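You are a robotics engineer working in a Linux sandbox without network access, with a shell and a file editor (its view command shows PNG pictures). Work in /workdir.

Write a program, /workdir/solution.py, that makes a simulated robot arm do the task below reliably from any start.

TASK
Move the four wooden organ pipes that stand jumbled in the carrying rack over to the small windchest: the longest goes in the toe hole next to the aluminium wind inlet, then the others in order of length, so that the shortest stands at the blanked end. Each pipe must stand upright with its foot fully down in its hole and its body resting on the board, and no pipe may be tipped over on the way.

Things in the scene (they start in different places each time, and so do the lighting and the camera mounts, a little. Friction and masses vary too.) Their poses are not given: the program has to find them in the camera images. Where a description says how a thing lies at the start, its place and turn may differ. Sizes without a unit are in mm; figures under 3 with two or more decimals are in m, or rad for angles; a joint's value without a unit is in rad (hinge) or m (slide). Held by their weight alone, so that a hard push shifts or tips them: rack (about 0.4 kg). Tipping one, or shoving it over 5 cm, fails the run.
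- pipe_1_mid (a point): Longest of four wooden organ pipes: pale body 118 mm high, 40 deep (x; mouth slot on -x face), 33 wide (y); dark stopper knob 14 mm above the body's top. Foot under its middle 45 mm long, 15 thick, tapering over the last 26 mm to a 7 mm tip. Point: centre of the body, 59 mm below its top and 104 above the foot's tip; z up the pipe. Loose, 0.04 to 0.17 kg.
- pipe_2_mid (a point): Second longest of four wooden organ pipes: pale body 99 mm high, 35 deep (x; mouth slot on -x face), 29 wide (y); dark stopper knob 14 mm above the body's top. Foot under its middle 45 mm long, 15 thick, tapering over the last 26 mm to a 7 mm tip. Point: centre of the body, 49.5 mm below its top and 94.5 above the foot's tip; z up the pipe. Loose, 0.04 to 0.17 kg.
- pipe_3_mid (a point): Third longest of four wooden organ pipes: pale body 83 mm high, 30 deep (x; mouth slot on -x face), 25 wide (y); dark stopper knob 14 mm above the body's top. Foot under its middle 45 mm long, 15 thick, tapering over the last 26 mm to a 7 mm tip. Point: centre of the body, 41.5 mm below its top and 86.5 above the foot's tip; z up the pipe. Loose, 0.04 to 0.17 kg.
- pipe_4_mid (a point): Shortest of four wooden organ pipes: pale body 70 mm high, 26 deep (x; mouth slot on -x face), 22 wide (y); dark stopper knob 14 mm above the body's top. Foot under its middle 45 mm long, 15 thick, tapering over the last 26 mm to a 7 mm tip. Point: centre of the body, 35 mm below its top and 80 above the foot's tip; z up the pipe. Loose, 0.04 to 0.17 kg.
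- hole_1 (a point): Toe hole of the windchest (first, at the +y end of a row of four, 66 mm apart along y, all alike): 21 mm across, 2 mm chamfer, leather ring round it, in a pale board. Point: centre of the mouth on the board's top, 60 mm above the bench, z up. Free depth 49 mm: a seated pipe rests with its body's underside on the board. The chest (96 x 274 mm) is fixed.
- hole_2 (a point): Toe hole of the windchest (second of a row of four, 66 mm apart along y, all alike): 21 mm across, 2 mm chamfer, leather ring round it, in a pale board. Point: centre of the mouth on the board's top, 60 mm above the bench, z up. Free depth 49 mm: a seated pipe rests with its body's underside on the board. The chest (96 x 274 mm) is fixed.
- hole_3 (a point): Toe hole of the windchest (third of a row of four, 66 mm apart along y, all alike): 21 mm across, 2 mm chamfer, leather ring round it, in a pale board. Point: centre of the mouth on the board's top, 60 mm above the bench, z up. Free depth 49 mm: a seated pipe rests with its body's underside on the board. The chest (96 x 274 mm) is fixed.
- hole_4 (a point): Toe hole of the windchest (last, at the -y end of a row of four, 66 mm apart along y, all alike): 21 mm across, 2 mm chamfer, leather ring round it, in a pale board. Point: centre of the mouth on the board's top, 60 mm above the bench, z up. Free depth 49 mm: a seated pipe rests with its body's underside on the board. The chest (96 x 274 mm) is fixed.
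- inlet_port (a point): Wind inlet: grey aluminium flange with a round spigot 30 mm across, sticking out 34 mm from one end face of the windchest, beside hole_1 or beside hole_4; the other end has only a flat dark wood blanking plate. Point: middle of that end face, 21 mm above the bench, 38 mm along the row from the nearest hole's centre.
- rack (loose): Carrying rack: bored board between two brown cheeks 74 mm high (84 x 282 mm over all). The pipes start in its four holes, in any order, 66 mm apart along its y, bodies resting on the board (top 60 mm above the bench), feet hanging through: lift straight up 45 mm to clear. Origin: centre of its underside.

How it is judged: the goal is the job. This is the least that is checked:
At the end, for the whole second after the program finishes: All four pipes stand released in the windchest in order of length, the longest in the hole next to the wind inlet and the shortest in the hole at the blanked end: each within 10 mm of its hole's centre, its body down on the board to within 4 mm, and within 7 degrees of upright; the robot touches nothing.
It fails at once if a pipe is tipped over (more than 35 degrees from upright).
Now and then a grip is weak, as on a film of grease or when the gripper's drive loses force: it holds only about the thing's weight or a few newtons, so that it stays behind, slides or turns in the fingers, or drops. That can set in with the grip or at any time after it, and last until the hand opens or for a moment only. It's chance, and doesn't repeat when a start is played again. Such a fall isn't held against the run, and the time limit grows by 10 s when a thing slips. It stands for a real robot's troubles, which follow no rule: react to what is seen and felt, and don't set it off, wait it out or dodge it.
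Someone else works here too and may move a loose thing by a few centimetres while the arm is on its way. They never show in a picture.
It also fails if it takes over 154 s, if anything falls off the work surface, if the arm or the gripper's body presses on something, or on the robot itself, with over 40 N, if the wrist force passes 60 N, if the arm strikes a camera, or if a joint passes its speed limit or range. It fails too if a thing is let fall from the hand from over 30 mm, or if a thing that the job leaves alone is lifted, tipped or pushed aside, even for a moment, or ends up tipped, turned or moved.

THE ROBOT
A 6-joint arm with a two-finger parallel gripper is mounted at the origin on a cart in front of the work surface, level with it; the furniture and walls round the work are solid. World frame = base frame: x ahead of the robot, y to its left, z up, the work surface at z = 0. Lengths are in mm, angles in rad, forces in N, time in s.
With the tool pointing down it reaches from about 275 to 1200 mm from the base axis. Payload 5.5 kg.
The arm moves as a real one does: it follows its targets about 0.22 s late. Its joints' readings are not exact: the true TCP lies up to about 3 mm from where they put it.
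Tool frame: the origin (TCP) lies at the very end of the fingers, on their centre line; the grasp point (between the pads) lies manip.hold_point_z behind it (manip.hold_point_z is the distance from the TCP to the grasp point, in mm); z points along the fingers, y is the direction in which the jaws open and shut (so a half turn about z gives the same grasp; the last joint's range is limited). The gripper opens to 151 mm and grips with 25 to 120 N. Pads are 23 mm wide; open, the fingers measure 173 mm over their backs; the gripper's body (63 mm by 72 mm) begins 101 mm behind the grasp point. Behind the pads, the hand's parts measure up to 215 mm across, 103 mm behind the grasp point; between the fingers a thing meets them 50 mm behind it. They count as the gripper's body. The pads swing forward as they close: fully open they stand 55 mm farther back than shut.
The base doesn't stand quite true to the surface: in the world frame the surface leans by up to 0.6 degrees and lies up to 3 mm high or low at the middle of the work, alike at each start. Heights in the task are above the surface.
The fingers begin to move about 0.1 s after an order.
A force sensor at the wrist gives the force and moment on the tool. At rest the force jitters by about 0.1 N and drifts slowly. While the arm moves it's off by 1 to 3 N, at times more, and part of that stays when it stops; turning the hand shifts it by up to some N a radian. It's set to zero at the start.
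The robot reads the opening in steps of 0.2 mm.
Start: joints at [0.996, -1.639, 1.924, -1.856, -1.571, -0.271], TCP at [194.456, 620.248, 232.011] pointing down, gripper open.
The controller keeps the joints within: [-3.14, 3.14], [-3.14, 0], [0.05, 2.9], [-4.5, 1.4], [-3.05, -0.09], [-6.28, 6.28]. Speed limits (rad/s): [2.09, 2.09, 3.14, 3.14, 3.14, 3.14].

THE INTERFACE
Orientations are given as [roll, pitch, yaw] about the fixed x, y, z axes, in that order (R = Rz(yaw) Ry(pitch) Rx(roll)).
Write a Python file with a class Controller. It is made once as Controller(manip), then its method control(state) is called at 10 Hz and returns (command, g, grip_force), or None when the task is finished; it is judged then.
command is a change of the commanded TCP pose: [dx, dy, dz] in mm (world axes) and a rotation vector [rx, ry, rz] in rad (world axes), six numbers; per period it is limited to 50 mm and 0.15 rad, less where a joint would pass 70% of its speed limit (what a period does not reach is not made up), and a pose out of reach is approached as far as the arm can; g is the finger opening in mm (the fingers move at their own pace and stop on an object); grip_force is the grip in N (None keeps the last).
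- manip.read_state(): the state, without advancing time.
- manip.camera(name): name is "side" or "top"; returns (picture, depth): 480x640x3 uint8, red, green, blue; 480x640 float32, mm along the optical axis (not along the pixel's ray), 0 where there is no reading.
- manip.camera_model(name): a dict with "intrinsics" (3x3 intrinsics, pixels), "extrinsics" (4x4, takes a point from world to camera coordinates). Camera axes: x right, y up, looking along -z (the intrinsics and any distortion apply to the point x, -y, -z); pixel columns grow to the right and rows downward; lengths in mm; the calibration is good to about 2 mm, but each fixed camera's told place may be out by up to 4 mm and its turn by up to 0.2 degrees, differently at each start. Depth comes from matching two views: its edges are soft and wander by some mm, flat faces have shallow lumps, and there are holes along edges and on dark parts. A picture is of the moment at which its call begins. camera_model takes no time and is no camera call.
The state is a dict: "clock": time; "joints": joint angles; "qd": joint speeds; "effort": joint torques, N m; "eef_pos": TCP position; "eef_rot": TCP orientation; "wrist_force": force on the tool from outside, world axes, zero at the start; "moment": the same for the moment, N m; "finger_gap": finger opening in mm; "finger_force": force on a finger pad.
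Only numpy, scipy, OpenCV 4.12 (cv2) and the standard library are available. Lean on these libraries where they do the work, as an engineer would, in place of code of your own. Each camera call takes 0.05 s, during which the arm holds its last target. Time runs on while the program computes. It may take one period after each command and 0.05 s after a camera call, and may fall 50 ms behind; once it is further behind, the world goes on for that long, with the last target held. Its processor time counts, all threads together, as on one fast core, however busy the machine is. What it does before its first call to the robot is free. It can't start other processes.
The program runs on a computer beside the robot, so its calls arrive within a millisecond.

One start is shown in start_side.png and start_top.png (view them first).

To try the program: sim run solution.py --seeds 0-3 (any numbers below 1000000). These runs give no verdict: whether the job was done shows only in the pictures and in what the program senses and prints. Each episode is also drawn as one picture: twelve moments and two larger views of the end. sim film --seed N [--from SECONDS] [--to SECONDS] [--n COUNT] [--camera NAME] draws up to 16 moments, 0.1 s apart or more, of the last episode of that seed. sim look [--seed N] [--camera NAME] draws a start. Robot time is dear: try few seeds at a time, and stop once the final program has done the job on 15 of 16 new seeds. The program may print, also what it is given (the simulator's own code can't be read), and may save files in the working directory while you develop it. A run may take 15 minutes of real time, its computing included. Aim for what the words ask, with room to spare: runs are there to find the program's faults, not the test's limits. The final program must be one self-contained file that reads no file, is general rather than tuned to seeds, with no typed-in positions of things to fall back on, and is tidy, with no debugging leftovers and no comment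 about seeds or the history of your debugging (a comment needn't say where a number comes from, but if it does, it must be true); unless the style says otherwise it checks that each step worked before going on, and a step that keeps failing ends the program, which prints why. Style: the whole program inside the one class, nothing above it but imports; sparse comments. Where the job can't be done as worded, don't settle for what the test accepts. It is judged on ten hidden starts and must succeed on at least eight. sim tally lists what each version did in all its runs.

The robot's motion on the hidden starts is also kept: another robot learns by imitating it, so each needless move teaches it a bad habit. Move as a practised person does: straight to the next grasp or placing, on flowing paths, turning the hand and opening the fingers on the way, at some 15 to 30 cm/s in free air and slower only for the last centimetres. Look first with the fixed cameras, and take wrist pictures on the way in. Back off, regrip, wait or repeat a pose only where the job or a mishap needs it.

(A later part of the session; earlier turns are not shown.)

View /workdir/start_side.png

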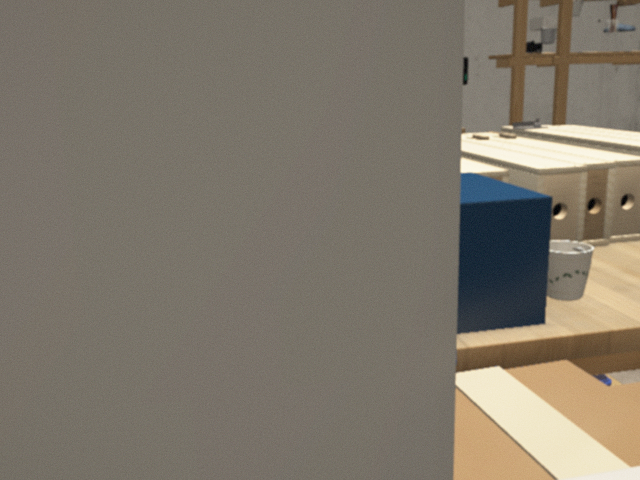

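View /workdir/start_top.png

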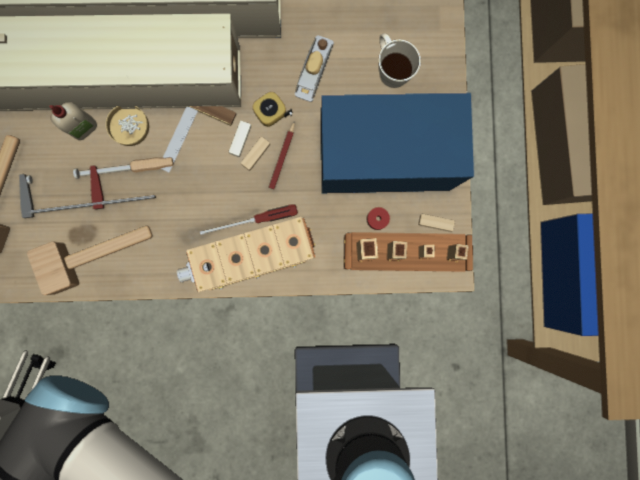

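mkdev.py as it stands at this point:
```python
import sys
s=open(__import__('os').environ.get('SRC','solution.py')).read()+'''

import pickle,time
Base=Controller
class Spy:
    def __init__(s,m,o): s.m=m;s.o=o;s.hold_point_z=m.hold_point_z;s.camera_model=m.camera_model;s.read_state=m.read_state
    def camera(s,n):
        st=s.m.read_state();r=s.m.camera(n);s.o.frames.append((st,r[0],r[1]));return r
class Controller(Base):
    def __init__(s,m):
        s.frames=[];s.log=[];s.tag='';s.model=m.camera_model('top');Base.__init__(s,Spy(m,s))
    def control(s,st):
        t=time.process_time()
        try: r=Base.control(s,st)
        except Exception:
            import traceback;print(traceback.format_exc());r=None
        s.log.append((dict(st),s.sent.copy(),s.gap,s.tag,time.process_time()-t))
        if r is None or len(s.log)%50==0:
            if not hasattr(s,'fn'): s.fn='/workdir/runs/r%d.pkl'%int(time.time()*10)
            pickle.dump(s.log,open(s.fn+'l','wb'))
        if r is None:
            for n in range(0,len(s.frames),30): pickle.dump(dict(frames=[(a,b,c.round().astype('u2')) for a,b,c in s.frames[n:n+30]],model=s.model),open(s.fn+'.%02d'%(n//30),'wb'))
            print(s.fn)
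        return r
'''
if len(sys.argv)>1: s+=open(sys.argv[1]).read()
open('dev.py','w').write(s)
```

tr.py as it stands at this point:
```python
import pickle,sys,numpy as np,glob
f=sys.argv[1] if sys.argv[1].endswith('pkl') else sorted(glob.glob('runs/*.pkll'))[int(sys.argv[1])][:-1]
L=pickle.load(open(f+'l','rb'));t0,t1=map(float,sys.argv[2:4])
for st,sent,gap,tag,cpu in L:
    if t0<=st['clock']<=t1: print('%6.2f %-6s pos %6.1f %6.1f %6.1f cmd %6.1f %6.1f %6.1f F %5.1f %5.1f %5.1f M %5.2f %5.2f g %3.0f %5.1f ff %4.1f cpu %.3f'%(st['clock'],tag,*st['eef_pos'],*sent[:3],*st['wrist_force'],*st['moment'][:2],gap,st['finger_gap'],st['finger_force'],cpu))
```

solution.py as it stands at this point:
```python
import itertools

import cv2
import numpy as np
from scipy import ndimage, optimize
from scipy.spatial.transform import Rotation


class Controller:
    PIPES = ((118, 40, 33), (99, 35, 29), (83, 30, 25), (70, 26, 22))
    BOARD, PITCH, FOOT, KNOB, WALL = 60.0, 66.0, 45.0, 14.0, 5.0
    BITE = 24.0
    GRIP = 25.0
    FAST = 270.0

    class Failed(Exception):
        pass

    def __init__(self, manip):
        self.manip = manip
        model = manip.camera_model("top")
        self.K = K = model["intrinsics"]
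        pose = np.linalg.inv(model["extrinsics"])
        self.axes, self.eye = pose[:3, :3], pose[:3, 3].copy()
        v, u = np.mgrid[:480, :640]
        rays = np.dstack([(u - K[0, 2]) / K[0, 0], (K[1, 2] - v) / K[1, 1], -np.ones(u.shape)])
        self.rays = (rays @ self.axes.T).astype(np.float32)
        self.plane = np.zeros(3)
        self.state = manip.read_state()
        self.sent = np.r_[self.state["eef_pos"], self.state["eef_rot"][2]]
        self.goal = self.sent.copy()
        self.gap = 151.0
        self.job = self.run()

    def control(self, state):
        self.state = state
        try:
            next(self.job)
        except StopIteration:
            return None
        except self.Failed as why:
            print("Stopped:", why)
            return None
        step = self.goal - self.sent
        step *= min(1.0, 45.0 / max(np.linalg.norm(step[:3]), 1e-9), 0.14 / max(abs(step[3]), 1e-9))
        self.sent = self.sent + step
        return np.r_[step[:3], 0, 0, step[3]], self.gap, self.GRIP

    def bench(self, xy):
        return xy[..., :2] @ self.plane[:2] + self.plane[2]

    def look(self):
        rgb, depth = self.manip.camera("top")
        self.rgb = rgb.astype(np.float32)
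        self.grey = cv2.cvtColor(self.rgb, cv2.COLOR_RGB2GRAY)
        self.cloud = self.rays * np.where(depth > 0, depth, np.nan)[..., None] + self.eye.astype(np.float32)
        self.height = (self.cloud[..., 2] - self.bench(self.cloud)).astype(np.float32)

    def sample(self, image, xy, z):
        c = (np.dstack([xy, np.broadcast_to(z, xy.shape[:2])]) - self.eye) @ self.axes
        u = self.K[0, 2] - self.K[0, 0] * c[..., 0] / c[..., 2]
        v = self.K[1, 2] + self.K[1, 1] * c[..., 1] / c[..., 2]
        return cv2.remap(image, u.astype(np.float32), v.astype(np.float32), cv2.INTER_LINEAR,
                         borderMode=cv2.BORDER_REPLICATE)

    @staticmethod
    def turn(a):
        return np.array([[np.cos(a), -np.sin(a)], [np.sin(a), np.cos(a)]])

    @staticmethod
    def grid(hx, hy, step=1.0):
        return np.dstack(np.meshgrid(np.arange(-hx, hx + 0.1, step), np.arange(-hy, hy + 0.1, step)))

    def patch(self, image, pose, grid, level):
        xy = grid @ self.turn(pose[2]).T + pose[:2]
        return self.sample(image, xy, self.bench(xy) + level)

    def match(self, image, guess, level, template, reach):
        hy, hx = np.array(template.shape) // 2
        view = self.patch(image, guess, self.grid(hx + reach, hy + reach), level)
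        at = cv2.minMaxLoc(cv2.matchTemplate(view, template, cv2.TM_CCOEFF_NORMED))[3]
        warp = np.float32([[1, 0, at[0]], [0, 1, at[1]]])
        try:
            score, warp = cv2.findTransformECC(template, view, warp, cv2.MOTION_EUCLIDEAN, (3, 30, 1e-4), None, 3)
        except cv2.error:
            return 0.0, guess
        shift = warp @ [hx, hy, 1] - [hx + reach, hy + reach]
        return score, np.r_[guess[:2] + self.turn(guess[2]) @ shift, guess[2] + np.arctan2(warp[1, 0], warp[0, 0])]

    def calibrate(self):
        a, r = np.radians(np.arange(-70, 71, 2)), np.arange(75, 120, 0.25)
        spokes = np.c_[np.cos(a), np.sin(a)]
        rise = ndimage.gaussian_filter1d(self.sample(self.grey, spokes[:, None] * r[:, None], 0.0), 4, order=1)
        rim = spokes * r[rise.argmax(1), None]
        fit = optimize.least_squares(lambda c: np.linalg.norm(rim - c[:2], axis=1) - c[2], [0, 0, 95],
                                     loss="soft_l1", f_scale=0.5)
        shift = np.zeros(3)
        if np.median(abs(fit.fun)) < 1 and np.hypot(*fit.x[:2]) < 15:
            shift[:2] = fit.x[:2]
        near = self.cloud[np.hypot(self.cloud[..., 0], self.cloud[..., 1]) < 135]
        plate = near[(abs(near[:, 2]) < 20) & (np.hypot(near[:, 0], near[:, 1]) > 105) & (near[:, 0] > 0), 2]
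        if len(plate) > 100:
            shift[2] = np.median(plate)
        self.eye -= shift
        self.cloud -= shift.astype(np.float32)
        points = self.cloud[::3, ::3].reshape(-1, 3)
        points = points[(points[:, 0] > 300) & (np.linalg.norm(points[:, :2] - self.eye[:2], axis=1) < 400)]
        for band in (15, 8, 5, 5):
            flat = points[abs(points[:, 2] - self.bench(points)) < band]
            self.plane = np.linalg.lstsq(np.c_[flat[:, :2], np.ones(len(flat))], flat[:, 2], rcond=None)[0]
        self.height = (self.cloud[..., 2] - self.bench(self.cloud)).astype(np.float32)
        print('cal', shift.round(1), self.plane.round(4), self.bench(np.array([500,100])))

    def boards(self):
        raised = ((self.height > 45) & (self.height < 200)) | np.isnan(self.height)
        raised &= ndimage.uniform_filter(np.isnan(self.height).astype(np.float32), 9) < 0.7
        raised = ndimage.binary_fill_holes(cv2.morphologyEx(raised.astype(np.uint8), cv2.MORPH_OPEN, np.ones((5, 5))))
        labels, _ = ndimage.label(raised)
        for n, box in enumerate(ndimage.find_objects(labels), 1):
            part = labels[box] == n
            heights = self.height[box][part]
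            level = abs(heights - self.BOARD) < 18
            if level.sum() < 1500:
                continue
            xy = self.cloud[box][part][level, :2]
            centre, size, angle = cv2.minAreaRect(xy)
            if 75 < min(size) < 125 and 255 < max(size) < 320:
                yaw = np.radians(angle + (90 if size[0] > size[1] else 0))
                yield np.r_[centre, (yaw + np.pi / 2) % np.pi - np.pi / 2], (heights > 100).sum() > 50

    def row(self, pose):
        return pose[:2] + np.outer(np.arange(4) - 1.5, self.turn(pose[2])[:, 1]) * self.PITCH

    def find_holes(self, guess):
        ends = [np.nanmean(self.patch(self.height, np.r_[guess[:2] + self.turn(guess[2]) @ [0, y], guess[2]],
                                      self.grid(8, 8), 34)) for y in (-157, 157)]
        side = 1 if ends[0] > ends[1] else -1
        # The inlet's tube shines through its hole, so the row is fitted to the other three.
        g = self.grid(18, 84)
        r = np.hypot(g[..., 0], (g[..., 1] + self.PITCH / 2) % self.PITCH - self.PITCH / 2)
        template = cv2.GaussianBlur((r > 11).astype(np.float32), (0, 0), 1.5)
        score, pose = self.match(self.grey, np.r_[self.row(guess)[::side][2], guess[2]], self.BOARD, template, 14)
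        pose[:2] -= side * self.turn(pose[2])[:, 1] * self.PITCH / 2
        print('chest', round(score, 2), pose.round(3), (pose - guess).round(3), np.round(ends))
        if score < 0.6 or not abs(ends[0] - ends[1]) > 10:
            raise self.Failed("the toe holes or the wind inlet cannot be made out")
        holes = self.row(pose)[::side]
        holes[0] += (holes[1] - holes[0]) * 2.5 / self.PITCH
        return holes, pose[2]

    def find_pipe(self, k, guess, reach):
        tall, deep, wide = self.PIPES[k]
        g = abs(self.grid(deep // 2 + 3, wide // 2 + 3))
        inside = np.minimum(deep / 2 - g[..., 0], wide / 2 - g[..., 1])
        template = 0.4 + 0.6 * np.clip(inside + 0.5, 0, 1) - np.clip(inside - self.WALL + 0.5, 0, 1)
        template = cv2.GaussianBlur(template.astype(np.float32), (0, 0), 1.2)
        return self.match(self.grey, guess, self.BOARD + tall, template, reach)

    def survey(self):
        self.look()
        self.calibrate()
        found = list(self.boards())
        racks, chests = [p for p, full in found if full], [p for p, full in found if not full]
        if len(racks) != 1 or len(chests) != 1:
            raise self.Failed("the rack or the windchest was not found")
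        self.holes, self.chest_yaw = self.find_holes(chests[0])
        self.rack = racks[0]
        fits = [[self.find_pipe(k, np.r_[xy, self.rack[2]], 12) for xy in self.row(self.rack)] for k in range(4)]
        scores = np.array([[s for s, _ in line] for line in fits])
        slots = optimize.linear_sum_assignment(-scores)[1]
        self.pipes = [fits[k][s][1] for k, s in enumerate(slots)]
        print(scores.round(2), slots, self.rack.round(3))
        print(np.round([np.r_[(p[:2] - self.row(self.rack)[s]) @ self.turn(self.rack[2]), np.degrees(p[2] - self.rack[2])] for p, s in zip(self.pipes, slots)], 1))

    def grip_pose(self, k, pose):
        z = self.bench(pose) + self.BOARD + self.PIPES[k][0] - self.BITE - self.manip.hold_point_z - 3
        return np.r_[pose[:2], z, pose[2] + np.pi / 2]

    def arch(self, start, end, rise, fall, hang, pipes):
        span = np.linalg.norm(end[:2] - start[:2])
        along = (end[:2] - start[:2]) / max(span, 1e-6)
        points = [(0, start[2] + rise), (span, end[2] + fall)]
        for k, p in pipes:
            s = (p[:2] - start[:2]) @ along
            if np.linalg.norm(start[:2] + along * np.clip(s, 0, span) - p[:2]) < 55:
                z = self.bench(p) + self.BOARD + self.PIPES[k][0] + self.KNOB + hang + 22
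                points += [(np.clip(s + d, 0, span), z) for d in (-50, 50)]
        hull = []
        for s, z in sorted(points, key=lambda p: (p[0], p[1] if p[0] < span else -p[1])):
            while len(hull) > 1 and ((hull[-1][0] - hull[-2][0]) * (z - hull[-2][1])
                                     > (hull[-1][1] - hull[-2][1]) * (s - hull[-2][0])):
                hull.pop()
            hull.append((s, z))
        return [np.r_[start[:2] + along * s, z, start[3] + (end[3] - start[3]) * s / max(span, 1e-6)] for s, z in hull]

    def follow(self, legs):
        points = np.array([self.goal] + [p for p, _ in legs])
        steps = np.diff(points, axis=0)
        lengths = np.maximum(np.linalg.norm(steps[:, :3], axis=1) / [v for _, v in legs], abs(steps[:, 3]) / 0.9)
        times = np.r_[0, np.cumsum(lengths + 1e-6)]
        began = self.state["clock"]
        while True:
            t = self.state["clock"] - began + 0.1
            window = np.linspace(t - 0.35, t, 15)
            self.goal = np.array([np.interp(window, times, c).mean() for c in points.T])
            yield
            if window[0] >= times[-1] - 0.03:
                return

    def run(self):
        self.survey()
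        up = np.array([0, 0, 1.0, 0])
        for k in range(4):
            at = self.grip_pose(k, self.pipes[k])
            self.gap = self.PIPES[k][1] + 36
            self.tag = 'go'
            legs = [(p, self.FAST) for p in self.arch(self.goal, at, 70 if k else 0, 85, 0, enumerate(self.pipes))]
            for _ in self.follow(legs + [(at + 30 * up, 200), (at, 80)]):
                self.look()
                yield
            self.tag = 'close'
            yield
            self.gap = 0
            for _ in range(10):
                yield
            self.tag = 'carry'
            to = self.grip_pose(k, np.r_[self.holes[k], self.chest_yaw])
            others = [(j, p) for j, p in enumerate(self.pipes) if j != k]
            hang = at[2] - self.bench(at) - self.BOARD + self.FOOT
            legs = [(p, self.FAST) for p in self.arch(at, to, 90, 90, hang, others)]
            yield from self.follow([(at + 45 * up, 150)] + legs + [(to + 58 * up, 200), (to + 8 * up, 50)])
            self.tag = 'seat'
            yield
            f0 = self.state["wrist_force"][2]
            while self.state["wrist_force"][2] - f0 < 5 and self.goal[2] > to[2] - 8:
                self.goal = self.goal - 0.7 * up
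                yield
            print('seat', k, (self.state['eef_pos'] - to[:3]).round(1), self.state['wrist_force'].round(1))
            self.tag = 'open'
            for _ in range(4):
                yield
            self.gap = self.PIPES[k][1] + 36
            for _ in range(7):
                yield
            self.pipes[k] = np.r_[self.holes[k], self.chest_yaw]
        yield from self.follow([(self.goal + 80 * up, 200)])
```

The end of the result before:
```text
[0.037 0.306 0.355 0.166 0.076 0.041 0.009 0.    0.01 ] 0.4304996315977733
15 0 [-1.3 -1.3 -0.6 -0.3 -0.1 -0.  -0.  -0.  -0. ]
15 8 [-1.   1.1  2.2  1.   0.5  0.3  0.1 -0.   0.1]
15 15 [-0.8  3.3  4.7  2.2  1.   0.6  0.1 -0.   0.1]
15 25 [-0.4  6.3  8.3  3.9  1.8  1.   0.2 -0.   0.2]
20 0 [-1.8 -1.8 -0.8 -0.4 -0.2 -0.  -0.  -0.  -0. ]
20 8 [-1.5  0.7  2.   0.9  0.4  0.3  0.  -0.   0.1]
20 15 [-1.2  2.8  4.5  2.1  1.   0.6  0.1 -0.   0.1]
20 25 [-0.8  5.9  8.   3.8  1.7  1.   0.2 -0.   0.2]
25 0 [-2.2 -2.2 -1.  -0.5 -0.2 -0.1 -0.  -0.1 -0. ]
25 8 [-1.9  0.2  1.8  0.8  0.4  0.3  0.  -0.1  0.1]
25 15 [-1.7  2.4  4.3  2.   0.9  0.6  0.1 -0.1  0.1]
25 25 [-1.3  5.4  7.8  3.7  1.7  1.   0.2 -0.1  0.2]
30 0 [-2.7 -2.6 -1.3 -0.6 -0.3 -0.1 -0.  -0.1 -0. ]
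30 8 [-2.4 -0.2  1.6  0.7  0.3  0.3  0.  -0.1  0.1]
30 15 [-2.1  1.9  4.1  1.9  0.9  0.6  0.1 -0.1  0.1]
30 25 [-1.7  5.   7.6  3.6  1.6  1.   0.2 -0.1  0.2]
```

```bash
cd /workdir; cat > solution.py <<'E'
import itertools
from collections import Counter, deque

import cv2
import numpy as np
from scipy import ndimage, optimize


class Controller:
    """Moves the pipes from the rack to the windchest, guided by the top camera and the wrist force.

    Things have poses (x, y, yaw); the hand, always pointing down, has (x, y, z, yaw).
    """

    PIPES = ((118, 40, 33), (99, 35, 29), (83, 30, 25), (70, 26, 22))  # height, depth, width
    BOARD, PITCH, FOOT, KNOB, WALL = 60.0, 66.0, 45.0, 14.0, 5.0
    BITE = 29.0  # grasp point below the body's top
    SPREAD = 36.0  # opening beyond the pipe's depth
    GRIP = 25.0
    FAST, INSERT, TOUCH = 270.0, 18.0, 7.0  # mm/s
    SUBSTEP = 0.025
    UP = np.array([0.0, 0.0, 1.0, 0.0])

    class Failed(Exception):
        pass

    def __init__(self, manip):
        self.manip = manip
        model = manip.camera_model("top")
        self.K = K = model["intrinsics"]
        pose = np.linalg.inv(model["extrinsics"])
        self.axes, self.eye = pose[:3, :3], pose[:3, 3].copy()
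        v, u = np.mgrid[:480, :640]
        rays = np.dstack([(u - K[0, 2]) / K[0, 0], (K[1, 2] - v) / K[1, 1], -np.ones(u.shape)])
        self.rays = (rays @ self.axes.T).astype(np.float32)
        self.plane = np.zeros(3)
        self.state = manip.read_state()
        self.sent = np.r_[self.state["eef_pos"], self.state["eef_rot"][2]]
        self.hold(self.sent)
        self.gap = 151.0
        self.zero = np.zeros(3)
        self.job = self.run()

    def control(self, state):
        self.state = state
        try:
            next(self.job)
        except StopIteration:
            return None
        except self.Failed as why:
            print("Stopped:", why)
            return None
        step = self.goal - self.sent
        step /= max(1.0, np.linalg.norm(step[:3]) / 45.0, abs(step[3]) / 0.14)
        self.sent = self.sent + step
        return np.r_[step[:3], 0.0, 0.0, step[3]], self.gap, self.GRIP

    # Seeing

    @staticmethod
    def turn(a):
        return np.array([[np.cos(a), -np.sin(a)], [np.sin(a), np.cos(a)]])

    @staticmethod
    def grid(hx, hy, step=1.0):
        return np.dstack(np.meshgrid(np.arange(-hx, hx + 0.1, step), np.arange(-hy, hy + 0.1, step)))

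    def offset(self, pose, x, y, yaw=0.0):
        return np.r_[pose[:2] + self.turn(pose[2]) @ [x, y], pose[2] + yaw]

    def row(self, pose):
        return [self.offset(pose, 0, (n - 1.5) * self.PITCH) for n in range(4)]

    def bench(self, xy):
        return xy[..., :2] @ self.plane[:2] + self.plane[2]

    def look(self):
        rgb, depth = self.manip.camera("top")
        self.grey = cv2.cvtColor(rgb, cv2.COLOR_RGB2GRAY).astype(np.float32)
        self.cloud = self.rays * np.where(depth > 0, depth, np.nan)[..., None] + self.eye.astype(np.float32)
        self.height = (self.cloud[..., 2] - self.bench(self.cloud)).astype(np.float32)

    def sample(self, image, xy, z):
        c = (np.dstack([xy, np.broadcast_to(z, xy.shape[:2])]) - self.eye) @ self.axes
        u = self.K[0, 2] - self.K[0, 0] * c[..., 0] / c[..., 2]
        v = self.K[1, 2] + self.K[1, 1] * c[..., 1] / c[..., 2]
        return cv2.remap(image, u.astype(np.float32), v.astype(np.float32), cv2.INTER_LINEAR,
                         borderMode=cv2.BORDER_REPLICATE)

    def patch(self, image, pose, grid, level):
        """The image as it falls on a grid laid round a pose, at a level above the bench."""
        xy = grid @ self.turn(pose[2]).T + pose[:2]
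        return self.sample(image, xy, self.bench(xy) + level)

    def height_at(self, pose, level):
        heights = self.patch(self.height, pose, self.grid(7, 7), level)
        return np.nanmedian(heights) if np.isfinite(heights).any() else np.nan

    def match(self, guess, level, template, reach):
        hy, hx = np.array(template.shape) // 2
        view = self.patch(self.grey, guess, self.grid(hx + reach, hy + reach), level)
        at = cv2.minMaxLoc(cv2.matchTemplate(view, template, cv2.TM_CCOEFF_NORMED))[3]
        warp = np.float32([[1, 0, at[0]], [0, 1, at[1]]])
        try:
            score, warp = cv2.findTransformECC(template, view, warp, cv2.MOTION_EUCLIDEAN, (3, 30, 1e-4), None, 3)
        except cv2.error:
            return 0.0, guess
        shift = warp @ [hx, hy, 1] - [hx + reach, hy + reach]
        return score, self.offset(guess, *shift, np.arctan2(warp[1, 0], warp[0, 0]))

    def calibrate(self):
        """Corrects the camera's place by the robot's own round foot, and fits the bench's plane."""
        angles, radii = np.radians(np.arange(-70, 71, 2)), np.arange(75, 120, 0.25)
        spokes = np.c_[np.cos(angles), np.sin(angles)]
        profiles = self.sample(self.grey, spokes[:, None] * radii[:, None], 0.0)
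        rim = spokes * radii[ndimage.gaussian_filter1d(profiles, 4, order=1).argmax(1), None]
        circle = optimize.least_squares(lambda c: np.linalg.norm(rim - c[:2], axis=1) - c[2], [0, 0, radii.mean()],
                                        loss="soft_l1", f_scale=0.5)
        shift = np.zeros(3)
        if np.median(abs(circle.fun)) < 1 and np.hypot(*circle.x[:2]) < 15:
            shift[:2] = circle.x[:2]
        x, y, z = np.moveaxis(self.cloud, -1, 0)
        plate = z[(abs(np.hypot(x, y) - circle.x[2] - 25) < 15) & (x > 0) & (abs(z) < 20)]
        if len(plate) > 100:
            shift[2] = np.median(plate)
        self.eye -= shift
        self.cloud -= shift.astype(np.float32)
        points = self.cloud[::3, ::3].reshape(-1, 3)
        points = points[(points[:, 0] > 300) & (np.linalg.norm(points[:, :2] - self.eye[:2], axis=1) < 400)]
        for band in (15, 8, 5, 5):
            flat = points[abs(points[:, 2] - self.bench(points)) < band]
            self.plane = np.linalg.lstsq(np.c_[flat[:, :2], np.ones(len(flat))], flat[:, 2], rcond=None)[0]
        self.height = (self.cloud[..., 2] - self.bench(self.cloud)).astype(np.float32)

    def find_boards(self):
        """Yields the rough pose of each raised board of the right size, and whether pipes stand on it."""
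        blank = np.isnan(self.height)
        raised = ((self.height > 45) & (self.height < 200)) | blank
        raised &= ndimage.uniform_filter(blank.astype(np.float32), 9) < 0.7
        raised = cv2.morphologyEx(raised.astype(np.uint8), cv2.MORPH_OPEN, np.ones((5, 5)))
        labels, _ = ndimage.label(ndimage.binary_fill_holes(raised))
        for n, box in enumerate(ndimage.find_objects(labels), 1):
            part = labels[box] == n
            heights = self.height[box][part]
            level = abs(heights - self.BOARD) < 18
            if level.sum() < 1500:
                continue
            centre, size, angle = cv2.minAreaRect(self.cloud[box][part][level, :2])
            if 75 < min(size) < 125 and 255 < max(size) < 320:
                yaw = np.radians(angle + (90 if size[0] > size[1] else 0))
                yield np.r_[centre, (yaw + np.pi / 2) % np.pi - np.pi / 2], (heights > 100).sum() > 50

    def find_holes(self, chest):
        """The toe holes, beginning at the inlet."""
        ends = [self.height_at(self.offset(chest, 0, y), 34) for y in (-157, 157)]
        side = 1 if ends[0] > ends[1] else -1
        # The inlet's tube shows through its hole, so the row is fitted to the other three.
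        g = self.grid(18, 84)
        radius = np.hypot(g[..., 0], (g[..., 1] + self.PITCH / 2) % self.PITCH - self.PITCH / 2)
        template = cv2.GaussianBlur((radius > 11).astype(np.float32), (0, 0), 1.5)
        score, third = self.match(self.row(chest)[::side][2], self.BOARD, template, 14)
        if score < 0.7 or not abs(ends[0] - ends[1]) > 10:
            raise self.Failed("the toe holes or the wind inlet cannot be made out")
        return [self.offset(third, 0, side * (n - 2) * self.PITCH) for n in range(4)]

    def match_pipe(self, k, guess, reach):
        """Fits the pale rim round the dark stopper of a seated pipe."""
        tall, deep, wide = self.PIPES[k]
        g = abs(self.grid(deep // 2 + 3, wide // 2 + 3))
        inside = np.minimum(deep / 2 - g[..., 0], wide / 2 - g[..., 1]) + 0.5
        template = 0.4 + 0.6 * np.clip(inside, 0, 1) - np.clip(inside - self.WALL, 0, 1)
        return self.match(guess, self.BOARD + tall, cv2.GaussianBlur(template.astype(np.float32), (0, 0), 1.2), reach)

    def see_pipe(self, k, guess, reach=8):
        """The pipe's pose and how far it stands above its seat, or None if it is not plainly there."""
        score, pose = self.match_pipe(k, guess, reach)
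        top = self.BOARD + self.PIPES[k][0]
        proud = self.height_at(pose, top) - top
        return (pose, proud) if score > 0.85 and -12 < proud < 40 else None

    def match_rack(self, guess, reach, turns):
        """Fits the rack's outline to the heights, leaving out what the pipes and the arm hide."""
        hidden = cv2.dilate((self.height > 90).astype(np.uint8), np.ones((7, 7))) > 0
        solid = np.where(hidden, 0, np.nan_to_num(np.clip((self.height - 33) / 20, -1, 1))).astype(np.float32)
        g = abs(self.grid(54, 154, 2))
        template = np.clip(np.minimum(42 - g[..., 0], 141 - g[..., 1]), -1, 1).astype(np.float32)
        window = self.grid(54 + reach, 154 + reach, 2)
        fits = []
        for turn in turns:
            view = self.patch(solid, guess + [0, 0, turn], window, self.BOARD)
            _, score, _, at = cv2.minMaxLoc(cv2.matchTemplate(view, template, cv2.TM_CCORR))
            fits.append((score, self.offset(guess + [0, 0, turn], *(2 * np.array(at) - reach))))
        return max(fits, key=lambda fit: fit[0])

    def survey(self):
        self.look()
        self.calibrate()
        boards = list(self.find_boards())
        racks, chests = [p for p, full in boards if full], [p for p, full in boards if not full]
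        if len(racks) != 1 or len(chests) != 1:
            raise self.Failed("the rack or the windchest was not found")
        self.holes = self.find_holes(chests[0])
        self.rack = self.match_rack(racks[0], 10, (-0.02, 0, 0.02))[1]
        fits = [[self.match_pipe(k, slot, 12) for slot in self.row(self.rack)] for k in range(4)]
        scores = np.array([[score for score, _ in line] for line in fits])
        kinds, slots = optimize.linear_sum_assignment(scores, maximize=True)
        if scores[kinds, slots].min() < 0.8:
            raise self.Failed("the four pipes cannot be told apart")
        self.pipes = {k: fits[k][slot][1] for k, slot in enumerate(slots)}
        self.racked = set(range(4))
        self.proud = dict.fromkeys(range(4), 0.0)

    def track(self):
        """Takes a picture and follows the rack and the pipes in it, should someone have moved them."""
        self.look()
        stay = self.match_rack(self.rack, 4, (0,))[0]
        score, rack = self.match_rack(self.rack, 60, np.arange(-0.24, 0.25, 0.06))
        moved = score > stay + 100
        if moved:
            rack = self.match_rack(rack, 6, np.arange(-0.04, 0.041, 0.01))[1]
            for k in self.racked:
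                local = (self.pipes[k][:2] - self.rack[:2]) @ self.turn(self.rack[2])
                self.pipes[k] = self.offset(rack, *local, self.pipes[k][2] - self.rack[2])
            self.rack = rack
        seen = {k: sight[0] for k in self.racked if (sight := self.see_pipe(k, self.pipes[k]))}
        if moved and seen:
            miss = np.mean([pose - self.pipes[k] for k, pose in seen.items()], axis=0) * [1, 1, 0]
            self.pipes.update({k: self.pipes[k] + miss for k in self.racked})
        self.pipes.update(seen)

    def locate(self, k):
        """Looks for a pipe in every hole of the windchest and the rack."""
        for n, hole in enumerate(self.holes + self.row(self.rack)):
            for turn in (0, -0.35, 0.35):
                if sight := self.see_pipe(k, hole + [0, 0, turn], 16):
                    self.pipes[k], self.proud[k] = sight[0], sight[1] if sight[1] > 13 else 0.0
                    (self.racked.add if n >= 4 else self.racked.discard)(k)
                    return
        raise self.Failed(f"pipe {k + 1} stands neither in the rack nor in the windchest")

    def is_home(self, k):
        return np.linalg.norm(self.pipes[k][:2] - self.holes[k][:2]) < 8 and not self.proud[k]

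    # Moving

    def hold(self, pose):
        self.legs = []
        self.trail = deque([pose] * 14, maxlen=14)
        self.goal = pose.copy()

    def advance(self, seconds=0.1):
        """Runs along the legs (pose, speed); the goal is the mean of the trail, which rounds the corners."""
        for _ in range(round(seconds / self.SUBSTEP)):
            at, left = self.trail[-1], self.SUBSTEP
            while self.legs and left > 0:
                end, speed = self.legs[0]
                need = max(np.linalg.norm((end - at)[:3]) / speed, abs(end[3] - at[3]) / 0.9)
                at = self.legs.pop(0)[0] if need <= left else at + (end - at) * left / need
                left -= need
            self.trail.append(at)
        self.goal = np.mean(self.trail, axis=0)

    def arrived(self, within):
        return not self.legs and np.linalg.norm(self.state["eef_pos"] - self.trail[-1][:3]) < within

    def travel(self, legs, within=3.0):
        self.legs = legs
        for _ in range(150):
            if self.arrived(within):
                return
            self.advance()
            yield
        raise self.Failed("the arm does not reach its target")

    def brake(self, kick):
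        """Stops where the hand is; a brief step upward makes up for the arm's lag."""
        here = np.r_[self.state["eef_pos"], self.goal[3]]
        self.hold(here + kick * self.UP)
        yield
        self.hold(here)

    def force(self):
        return self.state["wrist_force"] - self.zero

    def grip_pose(self, k, pose):
        z = self.bench(pose) + self.BOARD + self.PIPES[k][0] - self.BITE - self.manip.hold_point_z
        return np.r_[pose[:2], z, pose[2] + np.pi / 2]

    def arch(self, start, end, pipes, below):
        """Corners of the taut path from start to end that stays `below` above the pipes on the way."""
        span = max(np.linalg.norm(end[:2] - start[:2]), 1e-6)
        along = (end[:2] - start[:2]) / span
        points = []
        for k, pipe in pipes.items():
            s = (pipe[:2] - start[:2]) @ along
            if np.linalg.norm(start[:2] + along * np.clip(s, 0, span) - pipe[:2]) < 55:
                z = self.bench(pipe) + self.BOARD + self.PIPES[k][0] + self.KNOB + below
                points += [(np.clip(s + d, 0, span), z) for d in (-50, 50)]
        hull = [(0.0, start[2])]
        for s, z in sorted(points, key=lambda p: (p[0], -p[1])) + [(span, end[2])]:
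            while len(hull) > 1 and ((hull[-1][0] - hull[-2][0]) * (z - hull[-2][1])
                                     > (hull[-1][1] - hull[-2][1]) * (s - hull[-2][0])):
                hull.pop()
            if s > hull[-1][0] or (z > hull[-1][1]) == (s == 0):
                hull.append((s, z))
        return [np.r_[(start + (end - start) * s / span)[:2], z, start[3] + (end[3] - start[3]) * s / span]
                for s, z in hull]

    def reach_path(self, k, start, pipes):
        return self.arch(start, self.grip_pose(k, pipes[k]) + 90 * self.UP, pipes, 30)

    def carry_path(self, k, start, pipes):
        hang = self.PIPES[k][0] + self.FOOT - self.BITE - self.manip.hold_point_z
        others = {j: pipe for j, pipe in pipes.items() if j != k}
        return self.arch(start + 110 * self.UP, self.grip_pose(k, self.holes[k]) + 110 * self.UP, others, hang + 40)

    def choose(self, todo):
        """The first pipe of the order with the shortest travel that always finds its hole free."""
        def length(order):
            pipes, path = dict(self.pipes), [self.goal]
            for k in order:
                if any(np.linalg.norm(pipes[j][:2] - self.holes[k][:2]) < 30 for j in pipes if j != k):
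                    return np.inf
                at = self.grip_pose(k, pipes[k])
                path += self.reach_path(k, path[-1], pipes) + [at] + self.carry_path(k, at, pipes)
                pipes[k] = self.holes[k]
                path.append(self.grip_pose(k, pipes[k]))
            return np.linalg.norm(np.diff(path, axis=0)[:, :3], axis=1).sum()

        return min(itertools.permutations(todo), key=length)

    # The job

    def reach(self, k):
        """Brings the open fingers round the pipe, watching the rack on the way. False if they hit something."""
        self.gap = self.PIPES[k][1] + self.SPREAD
        self.tag = 'reach'
        aim = None
        for _ in range(150):
            self.track()
            at = self.grip_pose(k, self.pipes[k]) + self.proud[k] * self.UP
            if aim is None or np.linalg.norm((at - aim)[:2]) > 6:
                above = np.linalg.norm((at - self.trail[-1])[:2]) < 6
                path = [] if above else self.reach_path(k, self.trail[-1], self.pipes)
                self.legs = [(p, self.FAST) for p in path] + [(at + 25 * self.UP, 160)] * (not above) + [(at, 90)]
            else:
                self.legs = [(p + at - aim, speed) for p, speed in self.legs or [(aim, 90)]]
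            aim = at
            if self.force()[2] > 12:
                yield from self.brake(25)
                return False
            self.advance(0.15)
            yield
            if np.linalg.norm(self.state["eef_pos"] - at[:3]) < 10:
                self.hold(at)
                return True
        raise self.Failed(f"the arm does not reach pipe {k + 1}")

    def holds(self, k):
        return abs(self.state["finger_gap"] - self.PIPES[k][1]) < 4

    def firm(self):
        return self.state["finger_force"] > 0.6 * self.GRIP

    def close(self, k):
        self.tag = 'close'
        self.gap = self.PIPES[k][1] - 8  # never so far as to catch the knob
        for n in range(12):
            yield
            if n == 1:
                self.zero = self.state["wrist_force"].copy()
            if self.holds(k) and self.firm():
                return True
        return False

    def release(self, k):
        self.tag = 'open'
        self.gap = self.PIPES[k][1] + self.SPREAD
        for _ in range(20):
            if self.state["finger_gap"] > self.PIPES[k][1] + 8:
                return
            yield
        raise self.Failed("the fingers do not open")

    def carry(self, k):
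        """Lifts the pipe and brings it over its hole. Returns "there", "lost", or "weak" if still over the start."""
        self.tag = 'carry'
        start = self.goal.copy()
        path = self.carry_path(k, start - self.proud[k] * self.UP, self.pipes)
        seat = self.grip_pose(k, self.holes[k])
        self.legs = [(start + 30 * self.UP, 120), (path[0], 200)] + [(p, self.FAST) for p in path[1:]]
        self.legs.append((seat + 90 * self.UP, 140))
        weak = False
        while self.legs:
            if not self.holds(k):
                return "lost"
            weak |= not self.firm()
            if weak and self.state["eef_pos"][2] < start[2] + 15 and np.linalg.norm((self.goal - start)[:2]) < 1:
                return "weak"
            self.advance()
            yield
        if not weak:  # a pipe that may have slid hangs lower, and is felt for from higher up
            self.legs = [(seat + 52 * self.UP, 140)]
        return "there"

    def lower(self, k, seat):
        """Feeds the pipe down, yielding sideways, until it meets something. Returns the force, or None."""
        self.tag = 'lower'
        self.legs += [(np.r_[seat[:2], z, seat[3]], speed) for z, speed in
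                      ((seat[2] + 3, self.INSERT), (seat[2] - 6, self.TOUCH)) if z < self.trail[-1][2]]
        for _ in range(150):
            if self.arrived(1.5) or not self.holds(k):
                return None
            force = self.force()
            side = np.linalg.norm(force[:2])
            if force[2] > 4 + min(0.5 * side, 4):
                return force
            if side > 2.5:
                give = np.r_[force[:2] / side * min(0.06 * (side - 2), 0.8), 0, 0]
                seat += give
                self.legs = [(p + give, speed) for p, speed in self.legs]
                self.trail = deque((p + give for p in self.trail), maxlen=self.trail.maxlen)
            self.advance()
            yield
        raise self.Failed(f"pipe {k + 1} does not come down")

    def set_down(self, k, seat, dodge=None):
        """Seats the pipe, feeling for the hole if the foot misses it, and lets go. True if it felt right."""
        across, along = np.eye(4)[:, :2] @ self.turn(seat[3]).T[0], np.eye(4)[:, :2] @ self.turn(seat[3]).T[1]
        search = [seat + d * along for d in (9, -9, 18, -18)] + [seat + d * across for d in (8, -8)]
        seat, nudges = seat.copy(), 3
        while True:
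            force = yield from self.lower(k, seat)
            short = self.state["eef_pos"][2] - seat[2]
            print('contact', k, round(self.state['clock'], 1), round(short, 1), None if force is None else force.round(1))
            if force is None:
                break
            yield from self.brake(0 if short < 4 else 6)
            side = np.linalg.norm(force[:2])
            if short < 5:
                break
            if side > 0.5 * force[2] and nudges:
                seat[:2] += 2.5 * force[:2] / side
                nudges -= 1
            elif short > self.FOOT - 4:
                if not search:
                    raise self.Failed(f"the foot of pipe {k + 1} does not find its hole")
                seat = search.pop(0)
            elif dodge is not None and short > 15:
                seat[:2] += 3.5 * dodge
                dodge = None
            else:
                break
            z = self.goal[2] + 4
            yield from self.travel([(self.goal + 4 * self.UP, 40), (np.r_[seat[:2], z, seat[3]], 40)], 1.5)
        self.hold(self.goal)
        yield from self.release(k)
        return force is not None and short < 5

    def transfer(self, k):
        """One try at moving a pipe to its hole. Returns whether it is known where the pipe now stands."""
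        if not (yield from self.reach(k)):
            return False
        start = self.goal.copy()
        if not (yield from self.close(k)):
            between = self.holds(k)
            yield from self.release(k)
            return between
        outcome = yield from self.carry(k)
        print('carry', k, outcome, round(self.state['clock'], 1))
        if outcome == "lost":
            self.legs = []
            return False
        if outcome == "weak":
            self.hold(np.r_[start[:2], self.state["eef_pos"][2], start[3]])
            yield from self.set_down(k, start)
            return True
        self.racked.discard(k)
        self.pipes[k], self.proud[k] = self.holes[k], 0.0
        seat, dodge = self.grip_pose(k, self.holes[k]), None
        if k == 0:  # the inlet's tube reaches in under this hole, so the foot keeps to the far side
            dodge = (self.holes[1] - self.holes[0])[:2] / self.PITCH
            seat[:2] += 2.5 * dodge
            self.legs = [(np.r_[seat[:2], p[2:]], speed) for p, speed in self.legs]
        return (yield from self.set_down(k, seat, dodge))

    def inspect(self):
        """Draws the hand back out of the camera's way and finds where each pipe stands."""
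        self.tag = 'inspect'
        here = self.trail[-1]
        front = min(p[0] for p in self.holes + self.row(self.rack) if abs(p[1] - here[1]) < 250)
        clear = self.bench(here) + self.BOARD + self.PIPES[0][0] + self.KNOB + 30
        back = np.r_[max(front - 110, 310), here[1], max(here[2], clear), here[3]]
        yield from self.travel([(p, self.FAST) for p in self.arch(here, back, self.pipes, 30)], 15)
        self.track()
        for k in range(4):
            self.locate(k)
        print('inspect', [(np.round(self.pipes[k][:2] - self.holes[k][:2], 1).tolist(), round(self.see_pipe(k, self.pipes[k])[1], 1), round(self.match_pipe(k, self.pipes[k], 5)[0], 2)) for k in range(4)])

    def run(self):
        self.survey()
        tries = Counter()
        order = []
        while todo := [k for k in range(4) if not self.is_home(k)]:
            if set(order) != set(todo):
                order = list(self.choose(todo))
            k = order[0]
            tries[k] += 1
            if tries[k] > 4:
                raise self.Failed(f"pipe {k + 1} could not be seated in four tries")
            known = yield from self.transfer(k)
            if not known or all(self.is_home(j) for j in range(4)):
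                yield from self.inspect()
            order = [j for j in order if not self.is_home(j)]
        yield from self.travel([], 1.0)
        print("All four pipes stand in the windchest.")
E
python3 mkdev.py; sim run dev.py --seeds 2,5,6
```

```text
seed 2: ran (43.08 s, 0.18 s of it while the program computed)
  peaks (forces smoothed over 0.04 s; joint_speed as a share of its limit): {'wrist_N': 16.82, 'joint_speed': 0.35}
  printed:
    carry 2 there 5.9
    contact 2 10.0 -1.7 [-3.1 -0.9 12.1]
    carry 1 there 16.8
    contact 1 20.8 -1.3 [-2.2  0.   8.5]
    carry 0 there 26.3
    contact 0 30.2 -0.6 [-3.2 -2.9  8.4]
    carry 3 there 35.8
    contact 3 39.9 -1.8 [-2.5 -0.7 10. ]
    Stopped: pipe 1 stands neither in the rack nor in the windchest
    /workdir/runs/r17992209778.pkl
seed 5: stopped at 32.36 s: the arm or the gripper's body pressed on something with over 40 N (32.36 s, 0.08 s of it while the program computed)
  peaks (forces smoothed over 0.04 s; joint_speed as a share of its limit): {'wrist_N': 50.38, 'joint_speed': 0.5}
  printed:
    carry 2 there 6.2
    contact 2 10.0 0.4 [-3.7  2.3 15.1]
    carry 1 there 15.7
    contact 1 19.5 0.3 [-2.6  0.3 10.4]
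seed 6: ran (23.39 s, 0.24 s of it while the program computed)
  peaks (forces smoothed over 0.04 s; joint_speed as a share of its limit): {'wrist_N': 14.4, 'joint_speed': 0.32}
  printed:
    carry 2 there 5.9
    contact 2 9.6 0.8 [-2.4 -1.   9.1]
    carry 1 there 15.9
    contact 1 20.4 -4.7 None
    Stopped: pipe 3 stands neither in the rack nor in the windchest
    /workdir/runs/r17992209733.pkl
seed 2 drawn, picture: /workdir/pics/film_20_2.png
seed 5 drawn, picture: /workdir/pics/film_20_5.png
seed 6 drawn, picture: /workdir/pics/film_20_6.png
3 run
```

View /workdir/pics/film_20_5.png

```bash
cd /workdir; ls runs/*l; cat > fr.py <<'E'
import pickle,glob,numpy as np,cv2,sys
def frames(fn):
    F=[]
    for f in sorted(glob.glob(fn+'.*')):
        d=pickle.load(open(f,'rb'));F+=d['frames']
    return F,d['model']
if __name__=='__main__':
    out=[]
    for fn in sys.argv[1:]:
        F,m=frames(fn); out.append(cv2.resize(F[-1][1][150:330,130:530,::-1],None,fx=4,fy=4,interpolation=cv2.INTER_CUBIC))
    cv2.imwrite('m.png',np.vstack(out))
E
python3 fr.py runs/r17992209778.pkl runs/r17992209733.pkl; for i in -1 -2 -3; do python3 tr.py $i 0 100 | tail -1; done
```

View /workdir/m.png

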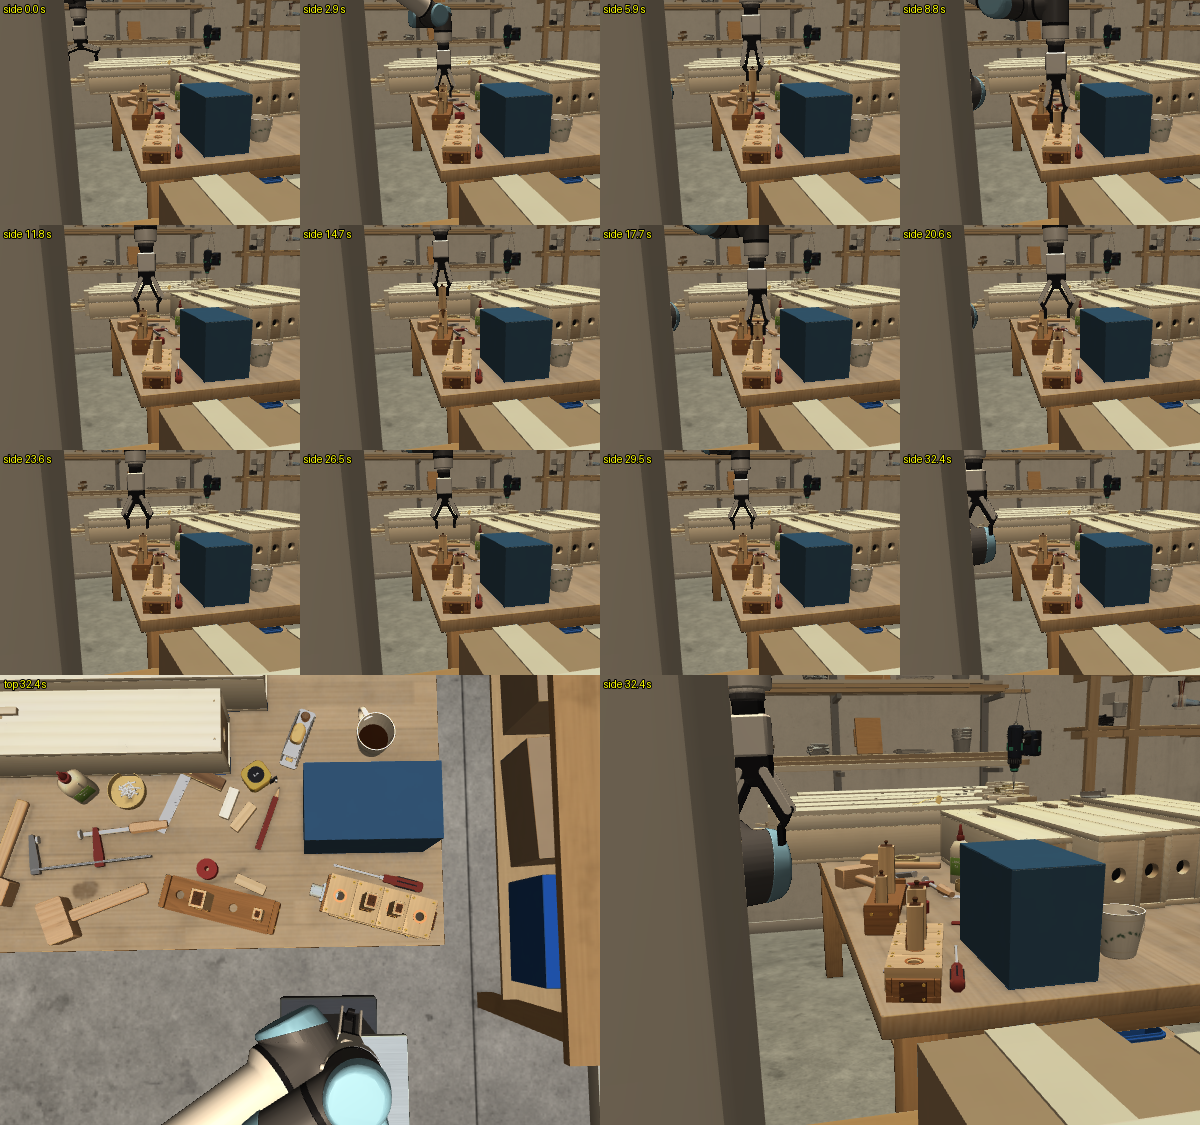

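```text
runs/r17992204711.pkll
runs/r17992206739.pkll
runs/r17992206744.pkll
runs/r17992206753.pkll
runs/r17992206880.pkll
runs/r17992209703.pkll
runs/r17992209733.pkll
runs/r17992209778.pkll
 41.62 inspect pos  417.9  362.2  223.7 cmd  406.3  361.9  226.7 F  -0.5  -0.3   0.2 M -0.00  0.20 g  62  62.0 ff  0.0 cpu 0.072
 21.86 inspect pos  368.6  256.1  223.5 cmd  360.4  255.9  224.5 F  -0.9   0.5   0.8 M  0.02  0.16 g  71  71.0 ff  0.0 cpu 0.099
 30.33 reach  pos  469.9  250.3  210.7 cmd  453.4  205.6  218.5 F   0.4   1.1   1.2 M  0.15 -0.07 g  76  76.0 ff  0.0 cpu 0.026
```

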